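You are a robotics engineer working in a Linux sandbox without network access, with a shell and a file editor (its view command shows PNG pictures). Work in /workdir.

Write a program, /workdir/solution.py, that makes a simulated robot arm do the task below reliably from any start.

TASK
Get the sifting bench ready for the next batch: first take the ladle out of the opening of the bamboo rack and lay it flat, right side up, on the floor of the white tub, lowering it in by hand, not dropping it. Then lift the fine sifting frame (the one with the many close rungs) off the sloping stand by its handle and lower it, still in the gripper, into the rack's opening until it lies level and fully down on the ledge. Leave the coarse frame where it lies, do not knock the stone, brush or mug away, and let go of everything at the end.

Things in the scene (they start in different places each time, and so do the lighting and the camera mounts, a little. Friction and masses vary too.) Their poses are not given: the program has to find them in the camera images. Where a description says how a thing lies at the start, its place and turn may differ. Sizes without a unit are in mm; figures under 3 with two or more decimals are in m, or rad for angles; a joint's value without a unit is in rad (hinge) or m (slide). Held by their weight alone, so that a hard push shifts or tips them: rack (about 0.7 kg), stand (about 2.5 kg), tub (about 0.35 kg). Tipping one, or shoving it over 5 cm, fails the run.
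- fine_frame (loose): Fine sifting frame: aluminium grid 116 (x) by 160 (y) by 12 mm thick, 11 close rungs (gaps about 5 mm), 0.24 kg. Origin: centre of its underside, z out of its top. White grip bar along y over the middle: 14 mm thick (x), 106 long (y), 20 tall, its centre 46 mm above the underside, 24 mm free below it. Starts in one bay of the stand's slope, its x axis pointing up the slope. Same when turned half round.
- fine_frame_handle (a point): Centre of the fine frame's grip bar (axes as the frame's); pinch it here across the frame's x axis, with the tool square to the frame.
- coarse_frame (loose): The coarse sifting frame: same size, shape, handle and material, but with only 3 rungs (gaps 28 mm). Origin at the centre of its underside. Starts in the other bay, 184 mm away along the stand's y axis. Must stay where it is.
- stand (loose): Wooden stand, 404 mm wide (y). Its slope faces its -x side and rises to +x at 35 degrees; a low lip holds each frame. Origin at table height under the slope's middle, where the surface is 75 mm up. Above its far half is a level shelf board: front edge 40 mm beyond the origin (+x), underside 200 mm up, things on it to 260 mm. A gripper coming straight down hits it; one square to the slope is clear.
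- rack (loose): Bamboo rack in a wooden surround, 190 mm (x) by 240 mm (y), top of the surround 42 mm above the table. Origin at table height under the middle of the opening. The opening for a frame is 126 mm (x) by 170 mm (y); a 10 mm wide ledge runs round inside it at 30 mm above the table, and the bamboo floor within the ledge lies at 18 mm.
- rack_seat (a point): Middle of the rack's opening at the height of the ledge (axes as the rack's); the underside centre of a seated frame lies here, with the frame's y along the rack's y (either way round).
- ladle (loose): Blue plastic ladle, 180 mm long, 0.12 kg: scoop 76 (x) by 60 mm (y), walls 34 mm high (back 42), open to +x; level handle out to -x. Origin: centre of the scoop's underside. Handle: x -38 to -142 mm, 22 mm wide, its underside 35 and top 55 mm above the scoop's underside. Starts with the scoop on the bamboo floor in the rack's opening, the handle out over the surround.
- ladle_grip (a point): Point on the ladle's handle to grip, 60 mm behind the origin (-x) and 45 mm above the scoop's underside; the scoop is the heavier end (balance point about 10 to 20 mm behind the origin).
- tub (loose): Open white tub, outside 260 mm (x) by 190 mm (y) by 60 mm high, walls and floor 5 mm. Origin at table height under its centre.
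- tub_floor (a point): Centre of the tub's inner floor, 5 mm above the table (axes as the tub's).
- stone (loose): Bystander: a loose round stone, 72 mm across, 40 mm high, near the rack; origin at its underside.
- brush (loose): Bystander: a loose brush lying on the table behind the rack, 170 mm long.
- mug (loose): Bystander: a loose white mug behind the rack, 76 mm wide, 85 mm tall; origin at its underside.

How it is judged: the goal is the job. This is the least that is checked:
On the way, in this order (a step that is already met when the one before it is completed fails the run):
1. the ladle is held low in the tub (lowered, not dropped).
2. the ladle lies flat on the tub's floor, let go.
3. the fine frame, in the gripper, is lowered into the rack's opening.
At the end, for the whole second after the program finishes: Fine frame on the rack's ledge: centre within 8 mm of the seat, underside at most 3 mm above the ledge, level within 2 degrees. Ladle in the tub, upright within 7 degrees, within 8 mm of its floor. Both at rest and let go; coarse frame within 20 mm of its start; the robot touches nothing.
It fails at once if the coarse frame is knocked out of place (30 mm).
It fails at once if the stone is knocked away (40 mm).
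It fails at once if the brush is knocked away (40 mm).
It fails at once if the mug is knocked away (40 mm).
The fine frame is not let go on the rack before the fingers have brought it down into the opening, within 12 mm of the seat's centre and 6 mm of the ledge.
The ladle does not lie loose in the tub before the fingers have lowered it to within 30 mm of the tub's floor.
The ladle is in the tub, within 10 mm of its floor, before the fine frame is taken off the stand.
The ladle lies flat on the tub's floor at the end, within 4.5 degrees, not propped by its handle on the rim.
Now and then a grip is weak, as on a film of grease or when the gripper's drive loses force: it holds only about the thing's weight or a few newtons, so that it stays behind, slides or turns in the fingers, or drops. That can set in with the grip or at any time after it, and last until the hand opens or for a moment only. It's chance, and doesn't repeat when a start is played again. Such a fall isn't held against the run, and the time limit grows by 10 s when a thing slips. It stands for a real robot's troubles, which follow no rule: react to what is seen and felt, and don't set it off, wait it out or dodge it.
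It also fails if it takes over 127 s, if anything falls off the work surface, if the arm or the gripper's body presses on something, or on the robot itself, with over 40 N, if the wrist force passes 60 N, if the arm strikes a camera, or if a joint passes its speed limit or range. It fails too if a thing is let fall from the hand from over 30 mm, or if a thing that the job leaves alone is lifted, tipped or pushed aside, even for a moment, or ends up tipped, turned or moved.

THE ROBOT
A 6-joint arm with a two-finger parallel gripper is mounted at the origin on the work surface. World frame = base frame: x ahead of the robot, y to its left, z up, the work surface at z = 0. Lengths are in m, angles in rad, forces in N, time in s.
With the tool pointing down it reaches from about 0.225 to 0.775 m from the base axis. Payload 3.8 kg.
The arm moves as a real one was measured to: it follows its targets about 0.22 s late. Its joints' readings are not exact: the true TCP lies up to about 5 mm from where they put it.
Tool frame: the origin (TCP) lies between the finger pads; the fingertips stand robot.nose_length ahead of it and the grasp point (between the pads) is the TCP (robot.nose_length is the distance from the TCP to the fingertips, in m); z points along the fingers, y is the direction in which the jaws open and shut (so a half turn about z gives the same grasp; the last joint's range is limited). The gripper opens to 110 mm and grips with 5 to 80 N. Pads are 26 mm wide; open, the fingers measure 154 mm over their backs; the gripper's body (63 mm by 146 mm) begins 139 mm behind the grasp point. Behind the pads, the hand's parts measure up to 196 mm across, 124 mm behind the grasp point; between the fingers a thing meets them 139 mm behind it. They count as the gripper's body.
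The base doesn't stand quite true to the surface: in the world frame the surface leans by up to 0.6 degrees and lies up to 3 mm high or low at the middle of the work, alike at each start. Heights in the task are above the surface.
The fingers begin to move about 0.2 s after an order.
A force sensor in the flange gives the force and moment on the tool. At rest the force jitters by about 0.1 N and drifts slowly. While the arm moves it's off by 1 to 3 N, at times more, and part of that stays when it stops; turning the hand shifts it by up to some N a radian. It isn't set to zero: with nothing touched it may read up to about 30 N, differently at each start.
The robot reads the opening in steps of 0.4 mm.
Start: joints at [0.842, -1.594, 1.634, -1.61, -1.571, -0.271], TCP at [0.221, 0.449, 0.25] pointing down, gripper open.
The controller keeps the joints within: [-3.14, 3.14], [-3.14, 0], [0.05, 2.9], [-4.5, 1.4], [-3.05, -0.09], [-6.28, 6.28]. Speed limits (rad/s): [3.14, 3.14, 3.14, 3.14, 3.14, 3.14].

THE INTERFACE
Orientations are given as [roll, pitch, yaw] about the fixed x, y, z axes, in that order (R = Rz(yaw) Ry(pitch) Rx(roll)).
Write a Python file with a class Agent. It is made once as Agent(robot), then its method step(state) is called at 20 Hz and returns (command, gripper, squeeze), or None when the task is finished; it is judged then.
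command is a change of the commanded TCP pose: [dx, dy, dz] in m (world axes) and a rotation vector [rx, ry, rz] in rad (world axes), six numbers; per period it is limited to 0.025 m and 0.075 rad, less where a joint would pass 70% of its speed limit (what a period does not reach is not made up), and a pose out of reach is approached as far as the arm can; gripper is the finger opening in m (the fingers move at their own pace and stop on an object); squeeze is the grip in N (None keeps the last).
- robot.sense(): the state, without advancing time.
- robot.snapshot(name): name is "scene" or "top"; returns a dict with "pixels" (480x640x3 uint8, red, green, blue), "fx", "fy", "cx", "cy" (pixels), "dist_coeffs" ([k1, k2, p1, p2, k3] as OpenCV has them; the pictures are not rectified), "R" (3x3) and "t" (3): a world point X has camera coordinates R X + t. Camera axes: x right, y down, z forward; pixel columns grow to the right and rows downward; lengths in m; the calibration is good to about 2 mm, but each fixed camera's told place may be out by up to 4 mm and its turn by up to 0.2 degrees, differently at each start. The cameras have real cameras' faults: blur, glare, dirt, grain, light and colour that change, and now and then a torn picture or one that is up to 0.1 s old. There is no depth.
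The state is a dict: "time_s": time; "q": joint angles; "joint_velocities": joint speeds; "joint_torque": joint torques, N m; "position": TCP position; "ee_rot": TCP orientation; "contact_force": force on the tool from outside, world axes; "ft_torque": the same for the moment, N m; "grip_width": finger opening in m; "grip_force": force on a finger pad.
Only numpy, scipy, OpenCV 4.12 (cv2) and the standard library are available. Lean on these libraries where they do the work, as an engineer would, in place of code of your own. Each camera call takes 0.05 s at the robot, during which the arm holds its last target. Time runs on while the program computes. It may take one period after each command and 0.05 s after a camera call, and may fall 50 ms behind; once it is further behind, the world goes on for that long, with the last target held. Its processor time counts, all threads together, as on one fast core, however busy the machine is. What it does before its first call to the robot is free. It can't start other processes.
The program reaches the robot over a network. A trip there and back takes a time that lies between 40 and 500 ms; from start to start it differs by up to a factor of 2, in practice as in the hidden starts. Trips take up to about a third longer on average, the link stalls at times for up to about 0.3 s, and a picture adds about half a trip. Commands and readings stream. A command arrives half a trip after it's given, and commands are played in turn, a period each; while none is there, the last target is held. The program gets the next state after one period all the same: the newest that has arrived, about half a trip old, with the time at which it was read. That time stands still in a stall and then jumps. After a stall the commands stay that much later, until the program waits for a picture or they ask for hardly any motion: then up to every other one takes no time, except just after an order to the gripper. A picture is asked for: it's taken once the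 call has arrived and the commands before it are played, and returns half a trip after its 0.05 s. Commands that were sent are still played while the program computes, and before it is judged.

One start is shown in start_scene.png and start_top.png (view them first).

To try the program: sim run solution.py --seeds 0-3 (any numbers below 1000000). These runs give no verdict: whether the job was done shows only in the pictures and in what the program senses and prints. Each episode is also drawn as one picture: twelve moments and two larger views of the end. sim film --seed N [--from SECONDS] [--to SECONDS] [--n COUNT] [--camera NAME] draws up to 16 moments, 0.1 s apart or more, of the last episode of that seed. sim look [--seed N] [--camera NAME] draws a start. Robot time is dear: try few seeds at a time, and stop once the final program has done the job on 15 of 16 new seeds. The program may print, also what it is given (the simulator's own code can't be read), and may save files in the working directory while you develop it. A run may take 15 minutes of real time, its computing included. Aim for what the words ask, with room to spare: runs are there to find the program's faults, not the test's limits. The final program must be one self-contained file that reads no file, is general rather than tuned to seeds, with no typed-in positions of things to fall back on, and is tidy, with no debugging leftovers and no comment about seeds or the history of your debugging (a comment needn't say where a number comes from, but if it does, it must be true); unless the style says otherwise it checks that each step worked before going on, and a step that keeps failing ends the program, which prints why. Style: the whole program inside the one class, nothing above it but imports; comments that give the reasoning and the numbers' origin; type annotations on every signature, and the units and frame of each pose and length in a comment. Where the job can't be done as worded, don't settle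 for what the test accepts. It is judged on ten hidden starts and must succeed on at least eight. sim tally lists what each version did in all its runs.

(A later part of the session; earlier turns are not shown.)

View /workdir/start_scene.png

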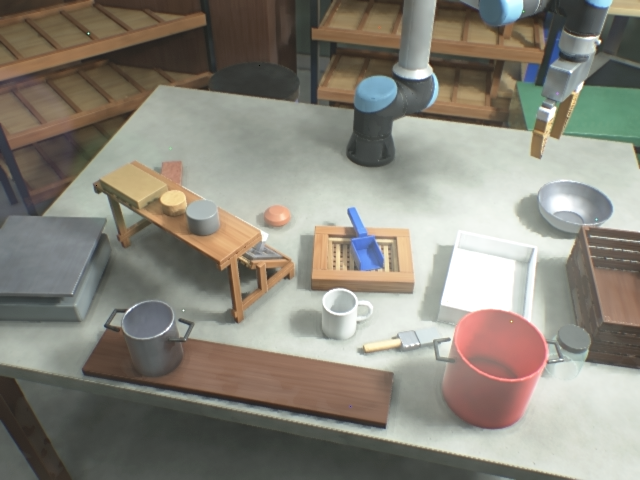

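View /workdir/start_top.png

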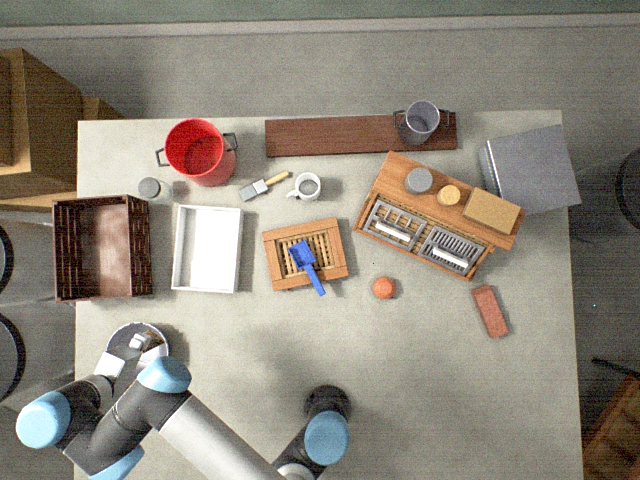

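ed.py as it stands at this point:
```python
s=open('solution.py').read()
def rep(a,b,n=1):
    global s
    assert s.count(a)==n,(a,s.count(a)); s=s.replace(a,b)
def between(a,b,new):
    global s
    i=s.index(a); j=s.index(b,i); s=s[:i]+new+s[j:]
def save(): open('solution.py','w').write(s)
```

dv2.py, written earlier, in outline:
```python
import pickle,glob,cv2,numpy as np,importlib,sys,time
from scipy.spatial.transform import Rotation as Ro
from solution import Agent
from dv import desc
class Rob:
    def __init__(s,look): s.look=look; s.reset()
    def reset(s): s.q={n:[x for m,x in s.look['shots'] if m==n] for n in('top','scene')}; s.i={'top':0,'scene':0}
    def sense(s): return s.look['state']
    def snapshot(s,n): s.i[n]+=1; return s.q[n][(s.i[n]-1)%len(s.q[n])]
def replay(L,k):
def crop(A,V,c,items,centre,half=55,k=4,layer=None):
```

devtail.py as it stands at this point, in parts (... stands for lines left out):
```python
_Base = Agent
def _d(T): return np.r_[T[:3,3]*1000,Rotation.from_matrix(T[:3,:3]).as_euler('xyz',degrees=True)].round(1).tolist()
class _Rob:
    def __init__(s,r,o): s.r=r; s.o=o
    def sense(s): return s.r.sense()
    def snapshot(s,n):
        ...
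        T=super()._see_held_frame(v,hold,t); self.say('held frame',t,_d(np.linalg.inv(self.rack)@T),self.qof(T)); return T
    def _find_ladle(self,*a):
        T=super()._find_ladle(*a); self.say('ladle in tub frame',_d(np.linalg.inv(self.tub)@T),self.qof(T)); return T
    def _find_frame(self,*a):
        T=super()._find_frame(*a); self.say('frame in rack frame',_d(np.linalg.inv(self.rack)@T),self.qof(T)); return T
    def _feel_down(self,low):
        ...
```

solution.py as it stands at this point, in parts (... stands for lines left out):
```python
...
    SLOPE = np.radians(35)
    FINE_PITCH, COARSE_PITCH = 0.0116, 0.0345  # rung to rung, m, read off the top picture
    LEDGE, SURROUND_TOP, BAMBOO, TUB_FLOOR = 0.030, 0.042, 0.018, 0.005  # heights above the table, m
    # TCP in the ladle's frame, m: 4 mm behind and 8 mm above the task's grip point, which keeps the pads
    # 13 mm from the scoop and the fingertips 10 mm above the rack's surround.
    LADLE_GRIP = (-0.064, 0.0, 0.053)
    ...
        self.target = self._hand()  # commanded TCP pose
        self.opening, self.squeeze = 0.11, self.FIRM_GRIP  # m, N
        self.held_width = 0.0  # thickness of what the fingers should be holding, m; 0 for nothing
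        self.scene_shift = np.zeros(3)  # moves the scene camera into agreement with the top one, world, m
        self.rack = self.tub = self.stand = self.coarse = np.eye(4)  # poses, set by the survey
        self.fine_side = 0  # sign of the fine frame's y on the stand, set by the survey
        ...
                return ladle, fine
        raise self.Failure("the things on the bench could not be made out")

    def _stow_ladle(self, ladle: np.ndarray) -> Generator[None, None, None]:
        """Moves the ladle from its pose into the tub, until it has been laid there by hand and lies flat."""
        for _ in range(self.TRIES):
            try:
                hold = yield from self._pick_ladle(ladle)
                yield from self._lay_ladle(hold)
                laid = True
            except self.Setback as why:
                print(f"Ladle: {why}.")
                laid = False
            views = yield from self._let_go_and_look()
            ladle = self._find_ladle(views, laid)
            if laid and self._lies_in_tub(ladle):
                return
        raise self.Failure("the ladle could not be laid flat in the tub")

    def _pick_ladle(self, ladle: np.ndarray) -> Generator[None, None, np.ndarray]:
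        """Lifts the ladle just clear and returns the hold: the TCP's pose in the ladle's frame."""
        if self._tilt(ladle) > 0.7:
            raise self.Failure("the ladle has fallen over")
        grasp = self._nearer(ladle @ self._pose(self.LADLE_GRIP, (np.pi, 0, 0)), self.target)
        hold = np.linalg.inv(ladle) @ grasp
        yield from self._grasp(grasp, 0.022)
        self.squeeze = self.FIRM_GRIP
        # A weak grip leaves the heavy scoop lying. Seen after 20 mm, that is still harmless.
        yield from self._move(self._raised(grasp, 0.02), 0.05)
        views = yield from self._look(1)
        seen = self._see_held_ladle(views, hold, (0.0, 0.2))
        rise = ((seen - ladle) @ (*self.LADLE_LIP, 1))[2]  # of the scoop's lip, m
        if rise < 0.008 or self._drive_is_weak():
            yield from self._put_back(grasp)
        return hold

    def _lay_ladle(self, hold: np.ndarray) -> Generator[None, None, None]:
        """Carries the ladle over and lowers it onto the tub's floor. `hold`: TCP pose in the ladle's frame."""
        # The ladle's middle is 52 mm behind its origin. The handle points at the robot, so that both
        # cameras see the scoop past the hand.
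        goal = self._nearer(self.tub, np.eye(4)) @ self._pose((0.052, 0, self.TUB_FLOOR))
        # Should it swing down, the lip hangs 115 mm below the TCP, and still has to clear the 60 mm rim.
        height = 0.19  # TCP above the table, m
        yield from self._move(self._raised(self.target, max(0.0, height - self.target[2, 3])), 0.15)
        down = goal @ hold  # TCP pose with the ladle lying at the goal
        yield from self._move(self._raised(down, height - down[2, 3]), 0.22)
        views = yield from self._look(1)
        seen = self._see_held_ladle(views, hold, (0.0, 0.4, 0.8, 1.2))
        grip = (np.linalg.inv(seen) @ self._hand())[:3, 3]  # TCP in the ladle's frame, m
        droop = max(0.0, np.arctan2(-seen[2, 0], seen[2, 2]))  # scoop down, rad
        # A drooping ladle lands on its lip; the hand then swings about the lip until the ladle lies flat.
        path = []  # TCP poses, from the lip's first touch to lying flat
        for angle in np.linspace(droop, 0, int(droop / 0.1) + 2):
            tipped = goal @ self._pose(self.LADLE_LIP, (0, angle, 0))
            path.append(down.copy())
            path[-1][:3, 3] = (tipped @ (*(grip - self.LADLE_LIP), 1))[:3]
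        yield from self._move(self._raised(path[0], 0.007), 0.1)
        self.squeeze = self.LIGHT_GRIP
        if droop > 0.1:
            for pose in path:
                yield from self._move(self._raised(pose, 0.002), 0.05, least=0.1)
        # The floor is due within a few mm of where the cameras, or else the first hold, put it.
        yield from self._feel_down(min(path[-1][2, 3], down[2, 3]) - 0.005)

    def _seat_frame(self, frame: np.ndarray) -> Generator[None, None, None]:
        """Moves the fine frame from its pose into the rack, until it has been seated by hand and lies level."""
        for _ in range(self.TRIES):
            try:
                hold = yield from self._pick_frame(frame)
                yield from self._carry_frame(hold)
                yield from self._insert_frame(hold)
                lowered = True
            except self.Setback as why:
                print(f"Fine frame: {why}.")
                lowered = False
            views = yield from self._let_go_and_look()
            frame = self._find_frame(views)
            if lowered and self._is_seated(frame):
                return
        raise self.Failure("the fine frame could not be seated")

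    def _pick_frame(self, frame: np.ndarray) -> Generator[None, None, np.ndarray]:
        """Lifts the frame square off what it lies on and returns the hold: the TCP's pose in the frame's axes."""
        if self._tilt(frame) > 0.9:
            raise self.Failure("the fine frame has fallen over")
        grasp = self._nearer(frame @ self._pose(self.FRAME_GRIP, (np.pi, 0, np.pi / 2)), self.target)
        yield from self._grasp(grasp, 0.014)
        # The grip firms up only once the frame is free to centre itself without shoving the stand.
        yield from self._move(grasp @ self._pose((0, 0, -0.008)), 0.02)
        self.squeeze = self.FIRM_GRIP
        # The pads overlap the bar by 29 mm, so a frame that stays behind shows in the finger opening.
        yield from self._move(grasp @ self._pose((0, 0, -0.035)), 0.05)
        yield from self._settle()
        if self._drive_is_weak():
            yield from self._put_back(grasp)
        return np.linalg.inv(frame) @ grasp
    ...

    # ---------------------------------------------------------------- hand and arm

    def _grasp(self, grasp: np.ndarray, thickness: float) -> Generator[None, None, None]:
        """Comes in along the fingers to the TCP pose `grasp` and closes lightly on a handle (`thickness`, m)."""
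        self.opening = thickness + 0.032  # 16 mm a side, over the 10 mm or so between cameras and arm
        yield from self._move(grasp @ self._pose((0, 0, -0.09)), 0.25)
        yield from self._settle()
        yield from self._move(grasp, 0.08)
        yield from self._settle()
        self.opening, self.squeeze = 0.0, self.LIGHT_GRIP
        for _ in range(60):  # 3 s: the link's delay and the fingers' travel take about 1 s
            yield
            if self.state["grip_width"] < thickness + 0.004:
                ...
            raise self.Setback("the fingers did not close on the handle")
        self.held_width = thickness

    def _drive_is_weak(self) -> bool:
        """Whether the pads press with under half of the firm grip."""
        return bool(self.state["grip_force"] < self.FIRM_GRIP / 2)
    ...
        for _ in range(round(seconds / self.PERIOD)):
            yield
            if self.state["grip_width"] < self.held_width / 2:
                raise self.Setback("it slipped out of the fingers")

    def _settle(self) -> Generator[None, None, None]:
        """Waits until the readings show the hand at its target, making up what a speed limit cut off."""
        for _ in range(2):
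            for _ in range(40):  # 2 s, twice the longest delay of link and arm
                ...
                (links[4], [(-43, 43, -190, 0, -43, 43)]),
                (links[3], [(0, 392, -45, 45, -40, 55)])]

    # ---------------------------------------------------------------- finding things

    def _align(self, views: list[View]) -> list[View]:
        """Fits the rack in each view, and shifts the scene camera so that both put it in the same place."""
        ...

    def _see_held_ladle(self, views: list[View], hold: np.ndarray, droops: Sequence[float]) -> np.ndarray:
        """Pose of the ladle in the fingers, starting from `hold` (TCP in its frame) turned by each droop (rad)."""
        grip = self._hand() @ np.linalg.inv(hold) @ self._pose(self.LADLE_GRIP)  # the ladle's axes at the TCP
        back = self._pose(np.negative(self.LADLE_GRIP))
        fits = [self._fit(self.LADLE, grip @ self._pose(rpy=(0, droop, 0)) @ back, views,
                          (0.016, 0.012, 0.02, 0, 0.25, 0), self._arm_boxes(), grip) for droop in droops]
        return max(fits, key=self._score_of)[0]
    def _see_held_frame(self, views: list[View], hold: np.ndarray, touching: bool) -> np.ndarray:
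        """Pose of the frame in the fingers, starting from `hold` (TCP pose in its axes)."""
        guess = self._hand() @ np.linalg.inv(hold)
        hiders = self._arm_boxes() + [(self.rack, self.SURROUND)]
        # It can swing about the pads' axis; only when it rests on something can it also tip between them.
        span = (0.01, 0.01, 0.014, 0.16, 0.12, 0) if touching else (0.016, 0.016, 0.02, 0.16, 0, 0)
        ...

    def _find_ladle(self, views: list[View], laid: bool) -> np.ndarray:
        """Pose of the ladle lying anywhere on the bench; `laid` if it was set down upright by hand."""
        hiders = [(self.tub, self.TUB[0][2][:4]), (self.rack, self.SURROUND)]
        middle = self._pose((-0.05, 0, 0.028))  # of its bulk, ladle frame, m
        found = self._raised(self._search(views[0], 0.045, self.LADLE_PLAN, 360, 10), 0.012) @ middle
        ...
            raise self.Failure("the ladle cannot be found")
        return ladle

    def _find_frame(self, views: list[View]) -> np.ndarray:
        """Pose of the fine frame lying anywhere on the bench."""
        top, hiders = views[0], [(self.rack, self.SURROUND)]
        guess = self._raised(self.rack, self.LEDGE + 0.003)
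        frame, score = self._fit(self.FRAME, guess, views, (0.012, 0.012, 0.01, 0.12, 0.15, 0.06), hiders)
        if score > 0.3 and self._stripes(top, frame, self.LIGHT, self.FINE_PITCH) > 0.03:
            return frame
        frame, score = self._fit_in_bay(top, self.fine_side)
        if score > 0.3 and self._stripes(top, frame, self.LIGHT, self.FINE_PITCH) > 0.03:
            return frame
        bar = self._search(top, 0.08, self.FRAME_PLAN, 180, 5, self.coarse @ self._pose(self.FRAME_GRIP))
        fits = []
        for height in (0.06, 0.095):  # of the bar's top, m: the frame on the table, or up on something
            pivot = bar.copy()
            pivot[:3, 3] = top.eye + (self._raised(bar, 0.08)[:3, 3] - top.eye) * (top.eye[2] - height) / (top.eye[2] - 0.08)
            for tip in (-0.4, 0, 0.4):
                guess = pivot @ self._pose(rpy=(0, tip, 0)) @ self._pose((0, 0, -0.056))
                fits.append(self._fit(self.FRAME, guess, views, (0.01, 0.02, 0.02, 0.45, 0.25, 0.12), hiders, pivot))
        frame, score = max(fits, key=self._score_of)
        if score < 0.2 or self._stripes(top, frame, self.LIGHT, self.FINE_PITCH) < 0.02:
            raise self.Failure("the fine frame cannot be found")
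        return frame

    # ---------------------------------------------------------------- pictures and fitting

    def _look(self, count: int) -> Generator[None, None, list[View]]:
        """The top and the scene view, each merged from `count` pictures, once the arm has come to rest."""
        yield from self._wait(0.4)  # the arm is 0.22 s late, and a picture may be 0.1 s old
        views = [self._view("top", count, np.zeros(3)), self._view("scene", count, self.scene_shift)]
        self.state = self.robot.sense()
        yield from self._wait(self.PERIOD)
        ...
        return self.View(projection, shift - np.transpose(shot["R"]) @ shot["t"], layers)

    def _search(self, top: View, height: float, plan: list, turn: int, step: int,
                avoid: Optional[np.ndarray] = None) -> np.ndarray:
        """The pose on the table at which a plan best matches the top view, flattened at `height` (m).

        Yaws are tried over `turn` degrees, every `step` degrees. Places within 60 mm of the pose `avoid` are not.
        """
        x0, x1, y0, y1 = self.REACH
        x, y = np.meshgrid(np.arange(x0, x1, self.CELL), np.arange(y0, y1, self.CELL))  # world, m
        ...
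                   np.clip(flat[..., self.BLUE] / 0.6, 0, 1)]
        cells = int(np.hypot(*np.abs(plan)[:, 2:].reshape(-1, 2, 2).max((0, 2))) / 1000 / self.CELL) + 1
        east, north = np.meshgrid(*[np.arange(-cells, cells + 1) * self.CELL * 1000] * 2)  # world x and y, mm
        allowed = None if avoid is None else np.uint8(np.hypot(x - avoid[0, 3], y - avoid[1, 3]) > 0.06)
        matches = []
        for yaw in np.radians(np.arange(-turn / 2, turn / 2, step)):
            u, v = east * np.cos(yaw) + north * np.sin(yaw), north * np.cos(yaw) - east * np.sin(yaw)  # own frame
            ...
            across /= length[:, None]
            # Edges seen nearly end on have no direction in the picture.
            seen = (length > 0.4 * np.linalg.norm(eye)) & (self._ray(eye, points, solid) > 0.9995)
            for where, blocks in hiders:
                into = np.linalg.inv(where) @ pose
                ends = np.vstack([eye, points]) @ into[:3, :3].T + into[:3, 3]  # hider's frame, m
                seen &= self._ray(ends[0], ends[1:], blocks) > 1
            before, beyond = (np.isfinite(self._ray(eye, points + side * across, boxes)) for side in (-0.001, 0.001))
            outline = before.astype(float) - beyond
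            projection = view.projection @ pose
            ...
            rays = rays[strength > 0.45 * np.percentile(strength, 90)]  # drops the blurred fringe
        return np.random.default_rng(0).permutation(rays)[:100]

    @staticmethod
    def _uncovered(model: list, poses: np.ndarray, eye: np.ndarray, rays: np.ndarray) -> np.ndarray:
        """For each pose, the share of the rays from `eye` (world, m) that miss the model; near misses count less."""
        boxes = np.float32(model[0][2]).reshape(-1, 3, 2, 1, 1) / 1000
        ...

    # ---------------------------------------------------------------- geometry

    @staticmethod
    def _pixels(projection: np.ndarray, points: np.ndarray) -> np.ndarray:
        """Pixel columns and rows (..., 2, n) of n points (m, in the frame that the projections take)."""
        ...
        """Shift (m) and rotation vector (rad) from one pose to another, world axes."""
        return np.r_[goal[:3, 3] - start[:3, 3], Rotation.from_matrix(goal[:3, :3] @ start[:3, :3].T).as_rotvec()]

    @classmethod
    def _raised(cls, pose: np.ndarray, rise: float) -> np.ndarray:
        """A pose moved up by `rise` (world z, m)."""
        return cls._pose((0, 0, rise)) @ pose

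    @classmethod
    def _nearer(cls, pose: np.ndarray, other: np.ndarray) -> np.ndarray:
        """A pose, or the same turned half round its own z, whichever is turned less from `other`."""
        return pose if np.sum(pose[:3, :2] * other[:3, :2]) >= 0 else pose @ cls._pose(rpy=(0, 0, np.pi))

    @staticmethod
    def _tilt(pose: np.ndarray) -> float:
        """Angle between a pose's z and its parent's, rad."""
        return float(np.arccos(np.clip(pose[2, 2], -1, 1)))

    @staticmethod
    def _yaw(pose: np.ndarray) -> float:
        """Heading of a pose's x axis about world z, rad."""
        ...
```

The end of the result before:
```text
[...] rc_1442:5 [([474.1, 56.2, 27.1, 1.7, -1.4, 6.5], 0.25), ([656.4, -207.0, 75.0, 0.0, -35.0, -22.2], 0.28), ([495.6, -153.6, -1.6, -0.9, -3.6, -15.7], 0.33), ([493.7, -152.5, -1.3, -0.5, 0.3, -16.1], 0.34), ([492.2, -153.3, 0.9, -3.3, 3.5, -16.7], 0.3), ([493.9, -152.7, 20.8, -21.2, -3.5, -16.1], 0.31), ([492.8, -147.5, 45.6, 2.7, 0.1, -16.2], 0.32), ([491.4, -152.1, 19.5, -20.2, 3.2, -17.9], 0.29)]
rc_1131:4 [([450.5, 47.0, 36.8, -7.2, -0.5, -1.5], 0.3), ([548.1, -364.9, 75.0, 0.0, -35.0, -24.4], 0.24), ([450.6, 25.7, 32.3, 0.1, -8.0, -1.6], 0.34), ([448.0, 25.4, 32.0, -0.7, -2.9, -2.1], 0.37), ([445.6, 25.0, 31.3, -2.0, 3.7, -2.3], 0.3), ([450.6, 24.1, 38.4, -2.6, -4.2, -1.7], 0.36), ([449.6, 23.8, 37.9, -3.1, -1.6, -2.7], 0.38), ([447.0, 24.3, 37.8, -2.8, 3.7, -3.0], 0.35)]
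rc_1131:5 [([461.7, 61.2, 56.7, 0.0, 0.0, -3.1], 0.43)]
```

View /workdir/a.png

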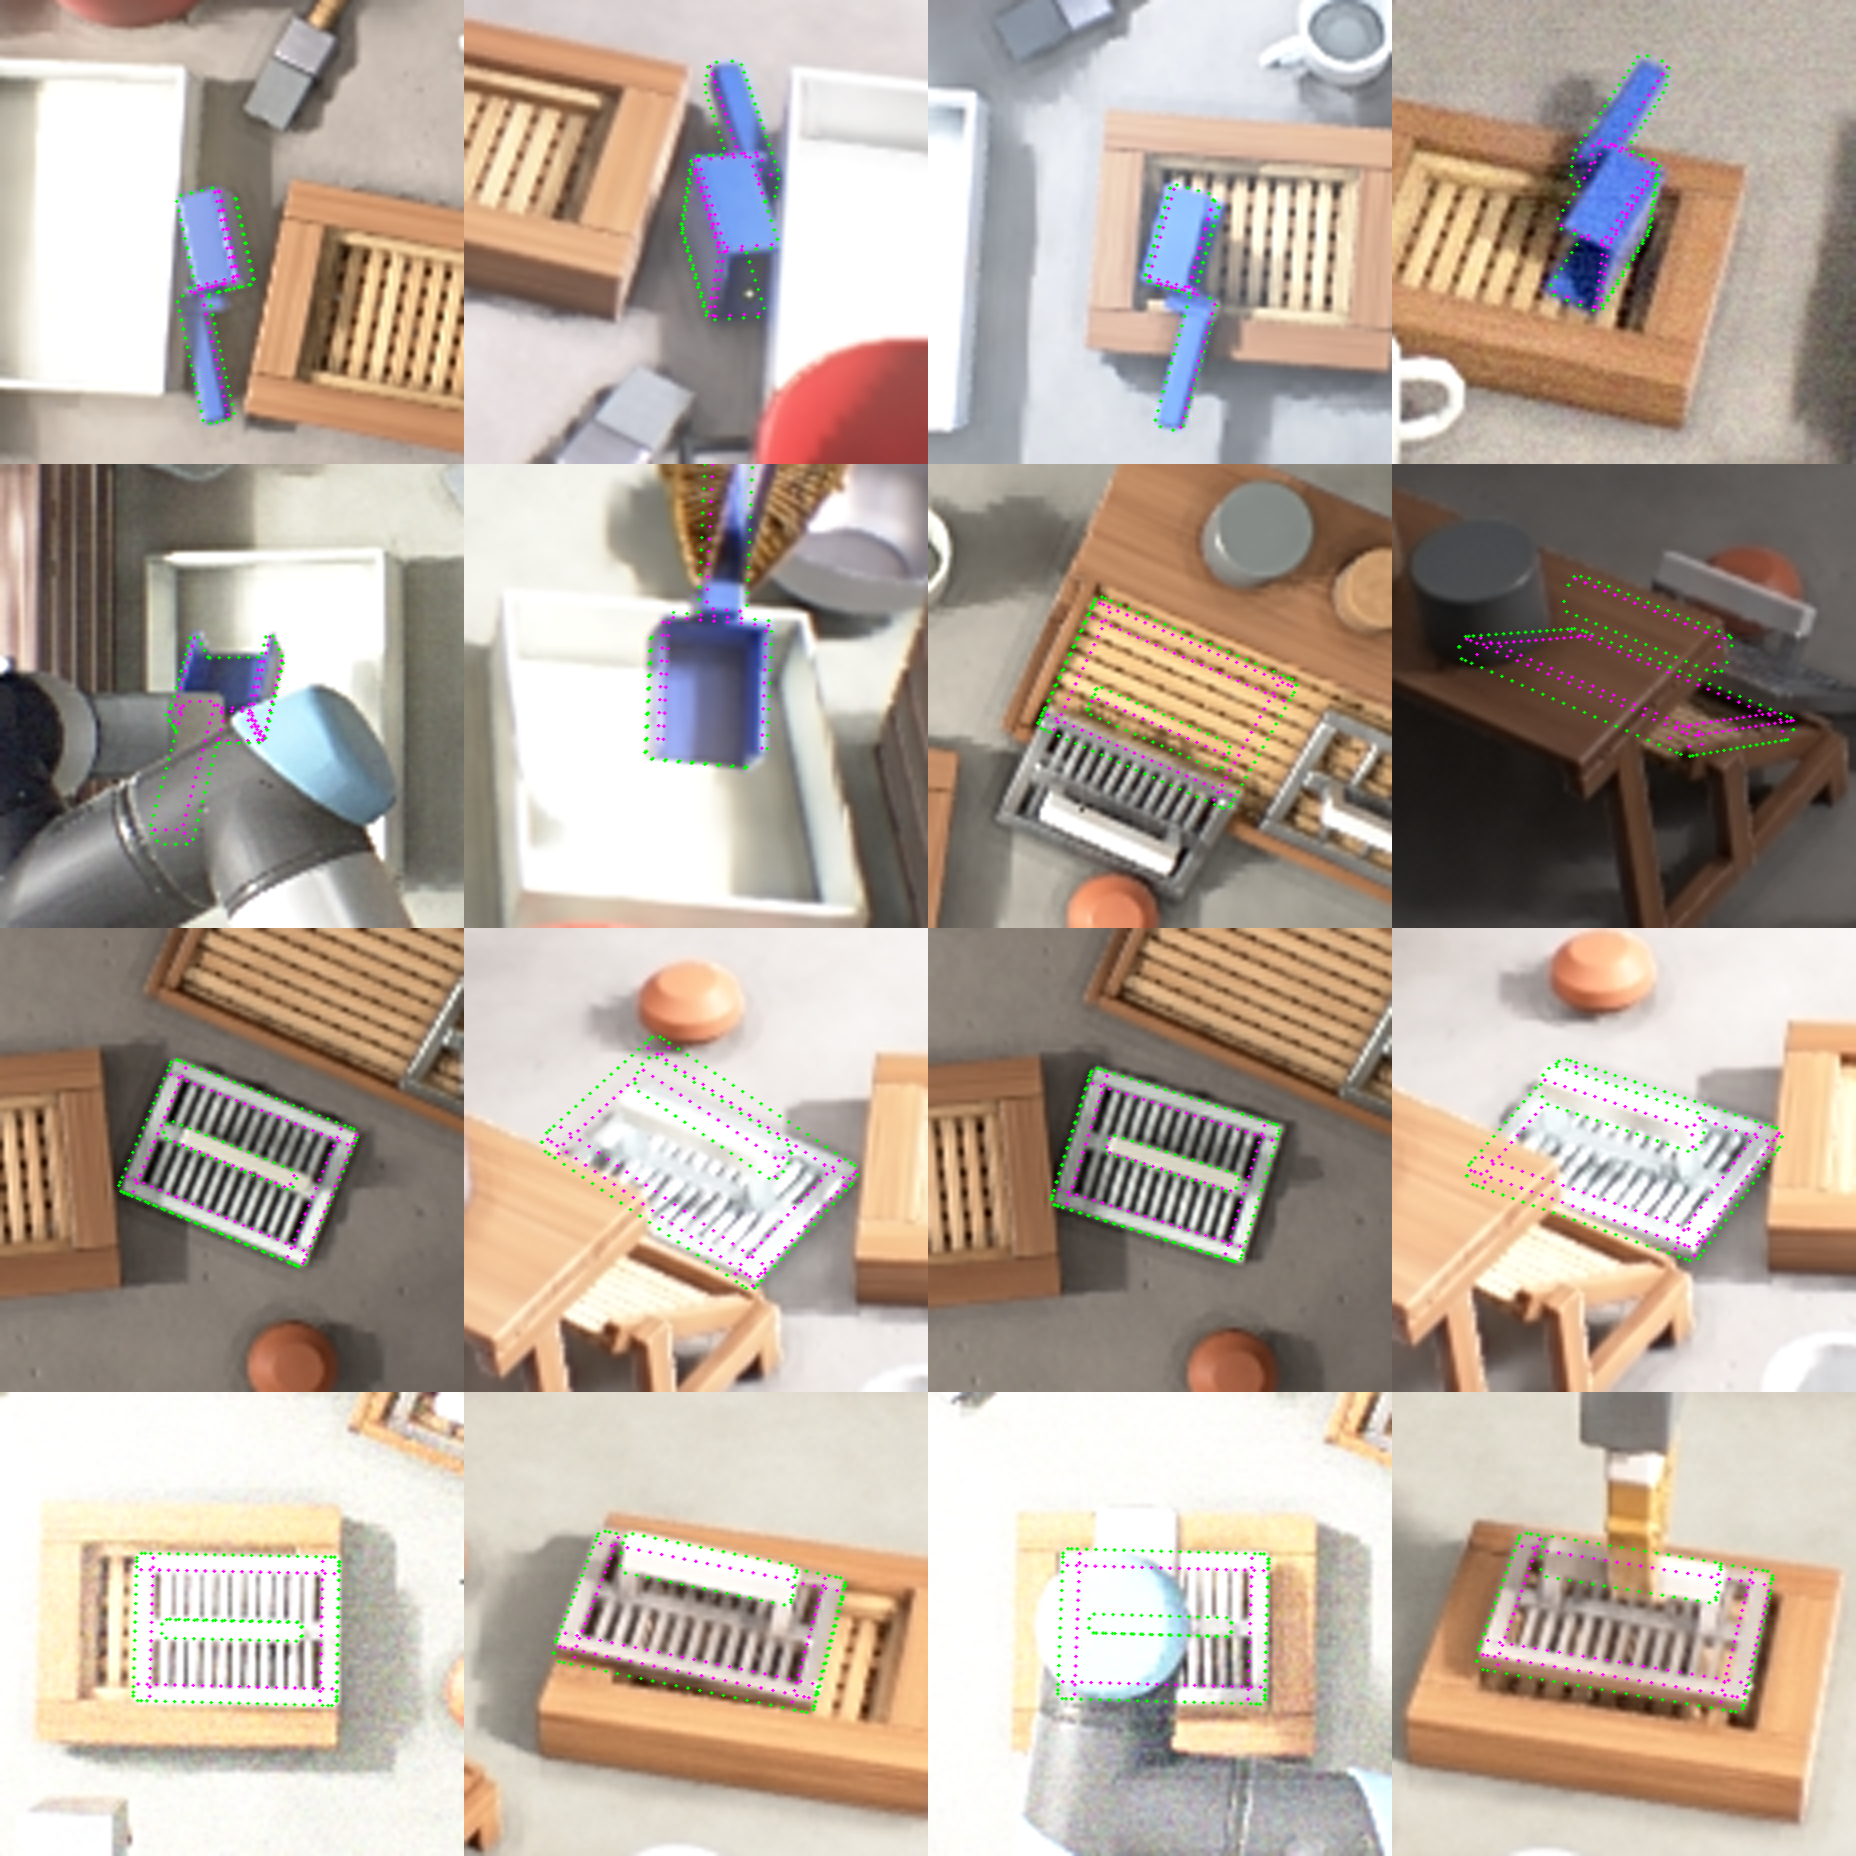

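```bash
cd /workdir; python3 - <<'E'
from ed import *
between('    def _stow_ladle','    def _lay_ladle','''    def _stow_ladle(self, ladle: np.ndarray) -> Generator[None, None, None]:
        """Moves the ladle from its pose into the tub, until it has been laid there by hand and lies flat."""
        for _ in range(self.TRIES):
            laid = False
            try:
                if self._tilt(ladle) < 0.8:
                    hold = yield from self._pick_ladle(ladle)
                    yield from self._lay_ladle(hold)
                    laid = True
                elif abs(ladle[2, 1]) > 0.7:
                    yield from self._right_ladle(ladle)
                else:
                    raise self.Failure("the ladle lies upside down")
            except self.Setback as why:
                print(f"Ladle: {why}.")
            views = yield from self._let_go_and_look()
            self.tub, _ = self._fit(self.TUB, self.tub, views, (0.02, 0.02, 0, 0, 0, 0.12))  # a fall may shift it
            ladle = self._find_ladle(views, laid)
            if laid and self._lies_in_tub(ladle):
                return
        raise self.Failure("the ladle could not be laid flat in the tub")

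    def _grasp_ladle(self, ladle: np.ndarray, roll: float) -> Generator[None, None, np.ndarray]:
        """Grips the handle of a ladle rolled by `roll` (rad) from above, and returns the TCP pose of the grip."""
        # First choice: 4 mm behind and 8 mm above the task's grip point, which keeps the pads 13 mm from the
        # scoop and the fingertips 10 mm above the surround. A fallen ladle may leave less room than that.
        for rise, back, room in itertools.product((0.008, 0.013, 0.018), (0.064, 0.085, 0.105), (self.ROOM, 0.009)):
            grasp = ladle @ self._pose((-back, 0, 0.045), (-roll, 0, 0)) @ self._pose((0, 0, rise), (np.pi, 0, 0))
            if self._fingers_are_clear(grasp, 0.011 + room):
                grasp = self._nearer(grasp, self.target)
                yield from self._grasp(grasp, 0.02 if roll else 0.022, room)
                self.squeeze = self.FIRM_GRIP
                return grasp
        raise self.Failure("there is no room for the fingers beside the ladle's handle")

    def _pick_ladle(self, ladle: np.ndarray) -> Generator[None, None, np.ndarray]:
        """Lifts the upright ladle just clear and returns the hold: the TCP's pose in the ladle's frame."""
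        grasp = yield from self._grasp_ladle(ladle, 0.0)
        hold = np.linalg.inv(ladle) @ grasp
        # A weak grip leaves the heavy scoop lying. Seen after 20 mm, that is still harmless.
        yield from self._move(self._raised(grasp, 0.02), 0.05)
        views = yield from self._look(1)
        seen = self._see_held_ladle(views, hold, (0.0, 0.2))
        rise = ((seen - ladle) @ (*self.LADLE_LIP, 1))[2]  # of the scoop's lip, m
        if rise < 0.008 or self._drive_is_weak():
            yield from self._put_back(grasp)
        return hold

    def _right_ladle(self, ladle: np.ndarray) -> Generator[None, None, None]:
        """Sets a ladle that lies on its side down on its lower edge in the tub, so that it settles upright."""
        side = np.sign(ladle[2, 1])  # +1 if its y points up
        grasp = yield from self._grasp_ladle(ladle, side * np.pi / 2)
        hold = np.linalg.inv(ladle) @ grasp  # TCP pose in the ladle's frame
        # Turned half way upright it is past its balance. The hand then leans to the ladle's +y * side,
        # which is put towards the rack, where nothing tall stands.
        tub = self.tub
        if side * (np.linalg.inv(tub) @ self.rack)[1, 3] < 0:
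            tub = tub @ self._pose(rpy=(0, 0, np.pi))
        edge = (0, -side * 0.03, 0)  # the scoop's lower edge, ladle frame, m
        down = (tub @ self._pose((0.052, -side * 0.04, self.TUB_FLOOR), (side * np.pi / 4, 0, 0))
                @ self._pose(np.negative(edge)) @ hold)  # TCP pose with that edge on the floor
        yield from self._carry_ladle(down)
        yield from self._move(self._raised(down, 0.015), 0.1)
        self.squeeze = self.LIGHT_GRIP
        yield from self._feel_down(down[2, 3] - 0.005)

    def _carry_ladle(self, down: np.ndarray) -> Generator[None, None, None]:
        """Lifts the ladle and brings the hand over the TCP pose `down`."""
        # Should the ladle swing down, its lip hangs 115 mm below the TCP and still has to clear the 60 mm rim.
        height = 0.19  # TCP above the table, m
        yield from self._move(self._raised(self.target, height - self.target[2, 3]), 0.15)
        yield from self._move(self._raised(down, height - down[2, 3]), 0.22)

''')
between('        # Should it swing down, the lip','        views = yield from self._look(1)\n        seen = self._see_held_ladle(views, hold, (0.0, 0.4','''        down = goal @ hold  # TCP pose with the ladle lying at the goal
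        yield from self._carry_ladle(down)
''')
between("    # TCP in the ladle's frame, m: 4 mm","    LADLE_LIP","")
rep('''    CREEP =''','''    ROOM = 0.016  # m between each open finger and a handle: cameras and arm disagree by up to about 10 mm
    CREEP =''')
rep('''thickness: float) -> Generator[None, None, None]:
        """Comes in along the fingers to the TCP pose `grasp` and closes lightly on a handle (`thickness`, m)."""
        self.opening = thickness + 0.032  # 16 mm a side, over the 10 mm or so between cameras and arm
''','''thickness: float, room: float) -> Generator[None, None, None]:
        """Comes in along the fingers to the TCP pose `grasp` and closes lightly on a handle.

        `thickness` is the handle's and `room` the gap to each finger on the way in, both in m.
        """
        self.opening = thickness + 2 * room
''')
rep('''    def _drive_is_weak''','''    def _fingers_are_clear(self, grasp: np.ndarray, half: float) -> bool:
        """Whether fingers `half` (m) to each side of the TCP pose `grasp` miss tub and rack by 5 mm."""
        tip = self.robot.nose_length
        # The tips' way in, and the tapering backs 25 mm further up (tool frame, m).
        outline = ((0.012, tip), (half, tip), (half + 0.012, tip - 0.025))
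        points = np.array([(x, side * y, z) for x in (-0.013, 0, 0.013) for side in (-1, 1) for y, z in outline])
        obstacles = [(pose, np.add(boxes, (-5, 5) * 3)) for pose, boxes in self._bench_boxes()[:2]]
        return bool(np.all(self._in_sight(np.array([0, 0, -1.0]), points, grasp, obstacles)))

    def _drive_is_weak''')
rep('''        grip = self._hand() @ np.linalg.inv(hold) @ self._pose(self.LADLE_GRIP)  # the ladle's axes at the TCP
        back = self._pose(np.negative(self.LADLE_GRIP))
''','''        back = self._pose(-hold[:3, 3])
        grip = self._hand() @ np.linalg.inv(back @ hold)  # the ladle's axes, at the TCP
''')
rep('''            for where, blocks in hiders:
                into = np.linalg.inv(where) @ pose
                ends = np.vstack([eye, points]) @ into[:3, :3].T + into[:3, 3]  # hider's frame, m
                seen &= self._ray(ends[0], ends[1:], blocks) > 1
''','''            seen &= self._in_sight(eye, points, pose, hiders)
''')
rep('''    @staticmethod
    def _score_of''','''    @classmethod
    def _in_sight(cls, eye: np.ndarray, points: np.ndarray, pose: np.ndarray, hiders: Sequence[tuple]) -> np.ndarray:
        """Which points are not hidden from the eye (both in m, in the frame `pose`) by (pose, boxes in mm)."""
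        seen = np.ones(len(points), bool)
        for where, boxes in hiders:
            into = np.linalg.inv(where) @ pose
            ends = np.vstack([eye, points]) @ into[:3, :3].T + into[:3, 3]  # hider's frame, m
            seen &= cls._ray(ends[0], ends[1:], boxes) > 1
        return seen

    @staticmethod
    def _score_of''')
rep('''    # ---------------------------------------------------------------- finding things
''','''    def _bench_boxes(self) -> list[tuple[np.ndarray, list]]:
        """Tub, rack, shelf and slope as (pose, boxes in mm in that frame). The boards' sizes are estimates."""
        slope = self.stand @ self._pose((0, 0, 0.075), (0, -self.SLOPE, 0))
        return [(self.tub, self.TUB_WALLS), (self.rack, self.SURROUND),
                (self.stand, [(40, 175, -215, 215, 200, 225)]), (slope, [(-70, 90, -202, 202, -15, -4)])]

    # ---------------------------------------------------------------- finding things
''')
between("    TUB = [","    LADLE = [",'''    TUB_WALLS = [(-130, 130, -95, -90, 0, 60), (-130, 130, 90, 95, 0, 60),
                 (-130, -125, -95, 95, 0, 60), (125, 130, -95, 95, 0, 60)]
    TUB = [(LIGHT, 1, TUB_WALLS + [(-130, 130, -95, 95, 0, 5)])]
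''')
rep("hiders = [(self.tub, self.TUB[0][2][:4]), (self.rack, self.SURROUND)]","hiders = self._bench_boxes()")
rep("self._arm_boxes() + [(self.rack, self.SURROUND)]","self._arm_boxes() + self._bench_boxes()")
between("        yield from self._grasp(grasp, 0.014)","        yield from self._settle()\n        if self._drive",'''        yield from self._grasp(grasp, 0.014, self.ROOM)
        # The pads overlap the bar by 29 mm, so after either lift a frame that stayed behind shows in the opening.
        if (np.linalg.inv(self.stand) @ frame)[0, 3] > -0.03 and self._tilt(frame) > 0.5:
            way, distance = frame[:3, 2], 0.035  # out of the bay, square to the slope; world axes, m
        else:
            way, distance = np.array([0, 0, 1.0]), 0.06  # straight up past whatever it fell against
        # The grip firms up only once the frame is free to centre itself without shoving anything.
        yield from self._move(self._pose(0.008 * way) @ grasp, 0.02)
        self.squeeze = self.FIRM_GRIP
        yield from self._move(self._pose(distance * way) @ grasp, 0.05)
''')
rep("Lifts the frame square off what it lies on and","Lifts the frame clear and")
between('    def _find_frame','    # ---------------------------------------------------------------- pictures','''    def _find_frame(self, views: list[View]) -> np.ndarray:
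        """Pose of the fine frame: in the rack, in its bay, or wherever it fell."""
        top, hiders = views[0], self._bench_boxes()
        # The empty opening and the empty bay have frame-like edges too (scores to 0.3), but no fine rungs.
        for frame, score in (self._fit(self.FRAME, self._raised(self.rack, self.LEDGE + 0.003), views,
                                       (0.012, 0.012, 0.01, 0.12, 0.15, 0.06), hiders),
                             self._fit_in_bay(top, self.fine_side)):
            if score > 0.33 and self._stripes(top, frame, self.LIGHT, self.FINE_PITCH) > 0.02:
                return frame
        bar = self._raised(self._search(top, 0.08, self.FRAME_PLAN, 180, 5, self.last_held), 0.08)  # its top
        sight = (bar[:3, 3] - top.eye) / (bar[2, 3] - top.eye[2])  # along the line of sight, per m of height
        fits = []
        # Flat on the table, flat on the rack, or leaning on something either way (bar's top in m, tip in rad).
        for height, tip in [(0.056, 0), (0.095, 0), *itertools.product((0.075, 0.1), (-0.6, -0.25, 0.25, 0.6))]:
            pivot = self._pose(sight * (height - 0.08)) @ bar
            guess = pivot @ self._pose(rpy=(0, tip, 0)) @ self._pose((0, 0, -0.056))
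            span = (0.012, 0.02, 0.015, 0.35, 0.2, 0.15) if height > 0.056 else (0.012, 0.02, 0, 0, 0, 0.15)
            fits.append(self._fit(self.FRAME, guess, views, span, hiders, pivot))
        frame, score = max(fits, key=self._score_of)
        self.dbg = [round(f[1], 2) for f in fits]
        if fits[0][1] > score - 0.02:  # the freer fits have more ways to suit stray edges
            frame, score = fits[0]
        else:
            frame, score = self._fit(self.FRAME, frame, views, (0.008, 0.008, 0.008, 0.12, 0.12, 0.05), hiders)
        if score < 0.2 or self._stripes(top, frame, self.LIGHT, self.FINE_PITCH) < 0.02:
            raise self.Failure("the fine frame cannot be found")
        return frame

''')
rep("avoid: Optional[np.ndarray] = None","near: Optional[np.ndarray] = None")
rep(''' Places within 60 mm of the pose `avoid` are not.
''',''' Given a pose `near`, only places within
        0.17 m of it count, and none on the coarse frame.
''')
rep('''        allowed = None if avoid is None else np.uint8(np.hypot(x - avoid[0, 3], y - avoid[1, 3]) > 0.06)
''','''        allowed = np.ones(x.shape, np.uint8)
        if near is not None:
            coarse = self.coarse @ (*self.FRAME_GRIP, 1)  # its bar, world, m
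            allowed &= (np.hypot(x - near[0, 3], y - near[1, 3]) < 0.17) & (np.hypot(x - coarse[0], y - coarse[1]) > 0.05)
''')
rep('''                raise self.Setback("it slipped out of the fingers")
''','''                raise self.Setback("it slipped out of the fingers")
            if self.held_width:
                self.last_held = self._hand()
''')
rep('''        self.scene_shift = np.zeros(3)''','''        self.last_held = self.target  # TCP pose at which a thing was last felt in the fingers
        self.scene_shift = np.zeros(3)''')
rep('''        self.opening, self.squeeze = 0.0, self.LIGHT_GRIP
''','''        self.opening, self.squeeze, self.last_held = 0.0, self.LIGHT_GRIP, grasp
''')
save()
E
cat > t12.py <<'E'
from dv2 import *
ims=[]
for a in sys.argv[1:]:
    n,k=a.split(':');k=int(k)
    L=load(n);A,V=replay(L,k);t=L['looks'][k]['state']['time_s']
    A.last_held=[A._pose(l[0]['position']) for l in L['log'] if l[4] and l[0]['time_s']<t and l[0]['grip_width']>.007][-1]
    A.fine_side=-int(np.sign((np.linalg.inv(A.stand)@A.coarse)[1,3]));A.dbg=None;t0=time.process_time()
    try: T=A._find_frame(V)
    except A.Failure as e: print(a,e,A.dbg);continue
    print(a,desc(T),A.dbg,'stripes',round(A._stripes(V[0],T,0,A.FINE_PITCH),3),'dist',np.linalg.norm((T-A.last_held)[:2,3]).round(3),round(time.process_time()-t0,1))
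    ims.append(np.hstack([crop(A,V,c,[(A.FRAME,T,A._bench_boxes())],T[:3,3],half=58) for c in (0,1)]))
if len(ims)%2: ims.append(ims[0]*0)
cv2.imwrite('a.png',np.vstack([np.hstack(ims[i:i+2]) for i in range(0,len(ims),2)]))
E
sed -i 's/^class Rob:/class Rob:\n    nose_length=0.019/' dv2.py; sed -i 's/def __init__(s,r,o): s.r=r; s.o=o/def __init__(s,r,o): s.r=r; s.o=o; s.nose_length=r.nose_length/' devtail.py
export OMP_NUM_THREADS=1 OPENBLAS_NUM_THREADS=1; python3 t12.py rc_9107:4 rc_1442:4 rc_1442:5 rc_1131:4 rc_1192:4 rc_1131:9
cat > t13.py <<'E'
from dv2 import *
for f in sorted(glob.glob('logs/rb_*')):
    L=load(f[5:-4]);o=[]
    for k in (3,-1):
        A,V=replay(L,k);A.fine_side=-int(np.sign((np.linalg.inv(A.stand)@A.coarse)[1,3]))
        for T,q in (A._fit(A.FRAME,A._raised(A.rack,.033),V,(0.012, 0.012, 0.01, 0.12, 0.15, 0.06),A._bench_boxes()),A._fit_in_bay(V[0],A.fine_side)):
            o.append((round(q,2),round(A._stripes(V[0],T,0,A.FINE_PITCH),3)))
    print(f,'emptyrack',o[0],'fullbay',o[1],'fullrack',o[2],'emptybay',o[3])
E
python3 t13.py
```

View /workdir/a.png

```text
rc_9107:4 the fine frame cannot be found [0.11, 0.17, 0.14, 0.17, 0.17, 0.17, 0.17, 0.18, 0.17, 0.15]
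rc_1442:4 [490.8, -160.7, 0.0, 0.0, 0.0, -20.7] [0.34, 0.3, 0.25, 0.36, 0.32, 0.24, 0.22, 0.31, 0.3, 0.22] stripes 0.244 dist 0.124 1.7
rc_1442:5 [494.2, -152.6, 0.0, 0.0, 0.0, -16.2] [0.38, 0.3, 0.27, 0.39, 0.34, 0.24, 0.23, 0.31, 0.3, 0.24] stripes 0.24 dist 0.013 1.6
rc_1131:4 [450.1, 23.7, 40.2, -4.2, -1.4, -2.0] [0.24, 0.38, 0.33, 0.38, 0.4, 0.22, 0.32, 0.38, 0.4, 0.27] stripes 0.099 dist 0.045 1.8
rc_1192:4 [624.0, -207.9, 75.0, 0.0, -35.0, -9.4] None stripes 0.191 dist 0.043 0.2
rc_1131:9 [454.9, 62.1, 30.2, 0.4, -0.9, -1.5] None stripes 0.112 dist 0.008 0.2
logs/rb_1013.pkl emptyrack (0.24, 0.004) fullbay (0.51, 0.196) fullrack (0.52, 0.165) emptybay (0.25, 0.002)
logs/rb_1131.pkl emptyrack (0.21, 0.004) fullbay (0.42, 0.1) fullrack (0.45, 0.106) emptybay (0.24, 0.002)
logs/rb_1192.pkl emptyrack (0.21, 0.008) fullbay (0.5, 0.181) fullrack (0.53, 0.172) emptybay (0.26, 0.003)
logs/rb_1299.pkl emptyrack (0.25, 0.005) fullbay (0.48, 0.182) fullrack (0.55, 0.211) emptybay (0.22, 0.003)
logs/rb_1442.pkl emptyrack (0.24, 0.016) fullbay (0.56, 0.276) fullrack (0.47, 0.278) emptybay (0.29, 0.004)
logs/rb_2915.pkl emptyrack (0.23, 0.02) fullbay (0.46, 0.174) fullrack (0.51, 0.17) emptybay (0.22, 0.003)
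logs/rb_657.pkl emptyrack (0.24, 0.007) fullbay (0.45, 0.107) fullrack (0.55, 0.183) emptybay (0.19, 0.004)
logs/rb_9107.pkl emptyrack (0.22, 0.014) fullbay (0.53, 0.172) fullrack (0.55, 0.166) emptybay (0.27, 0.001)
```

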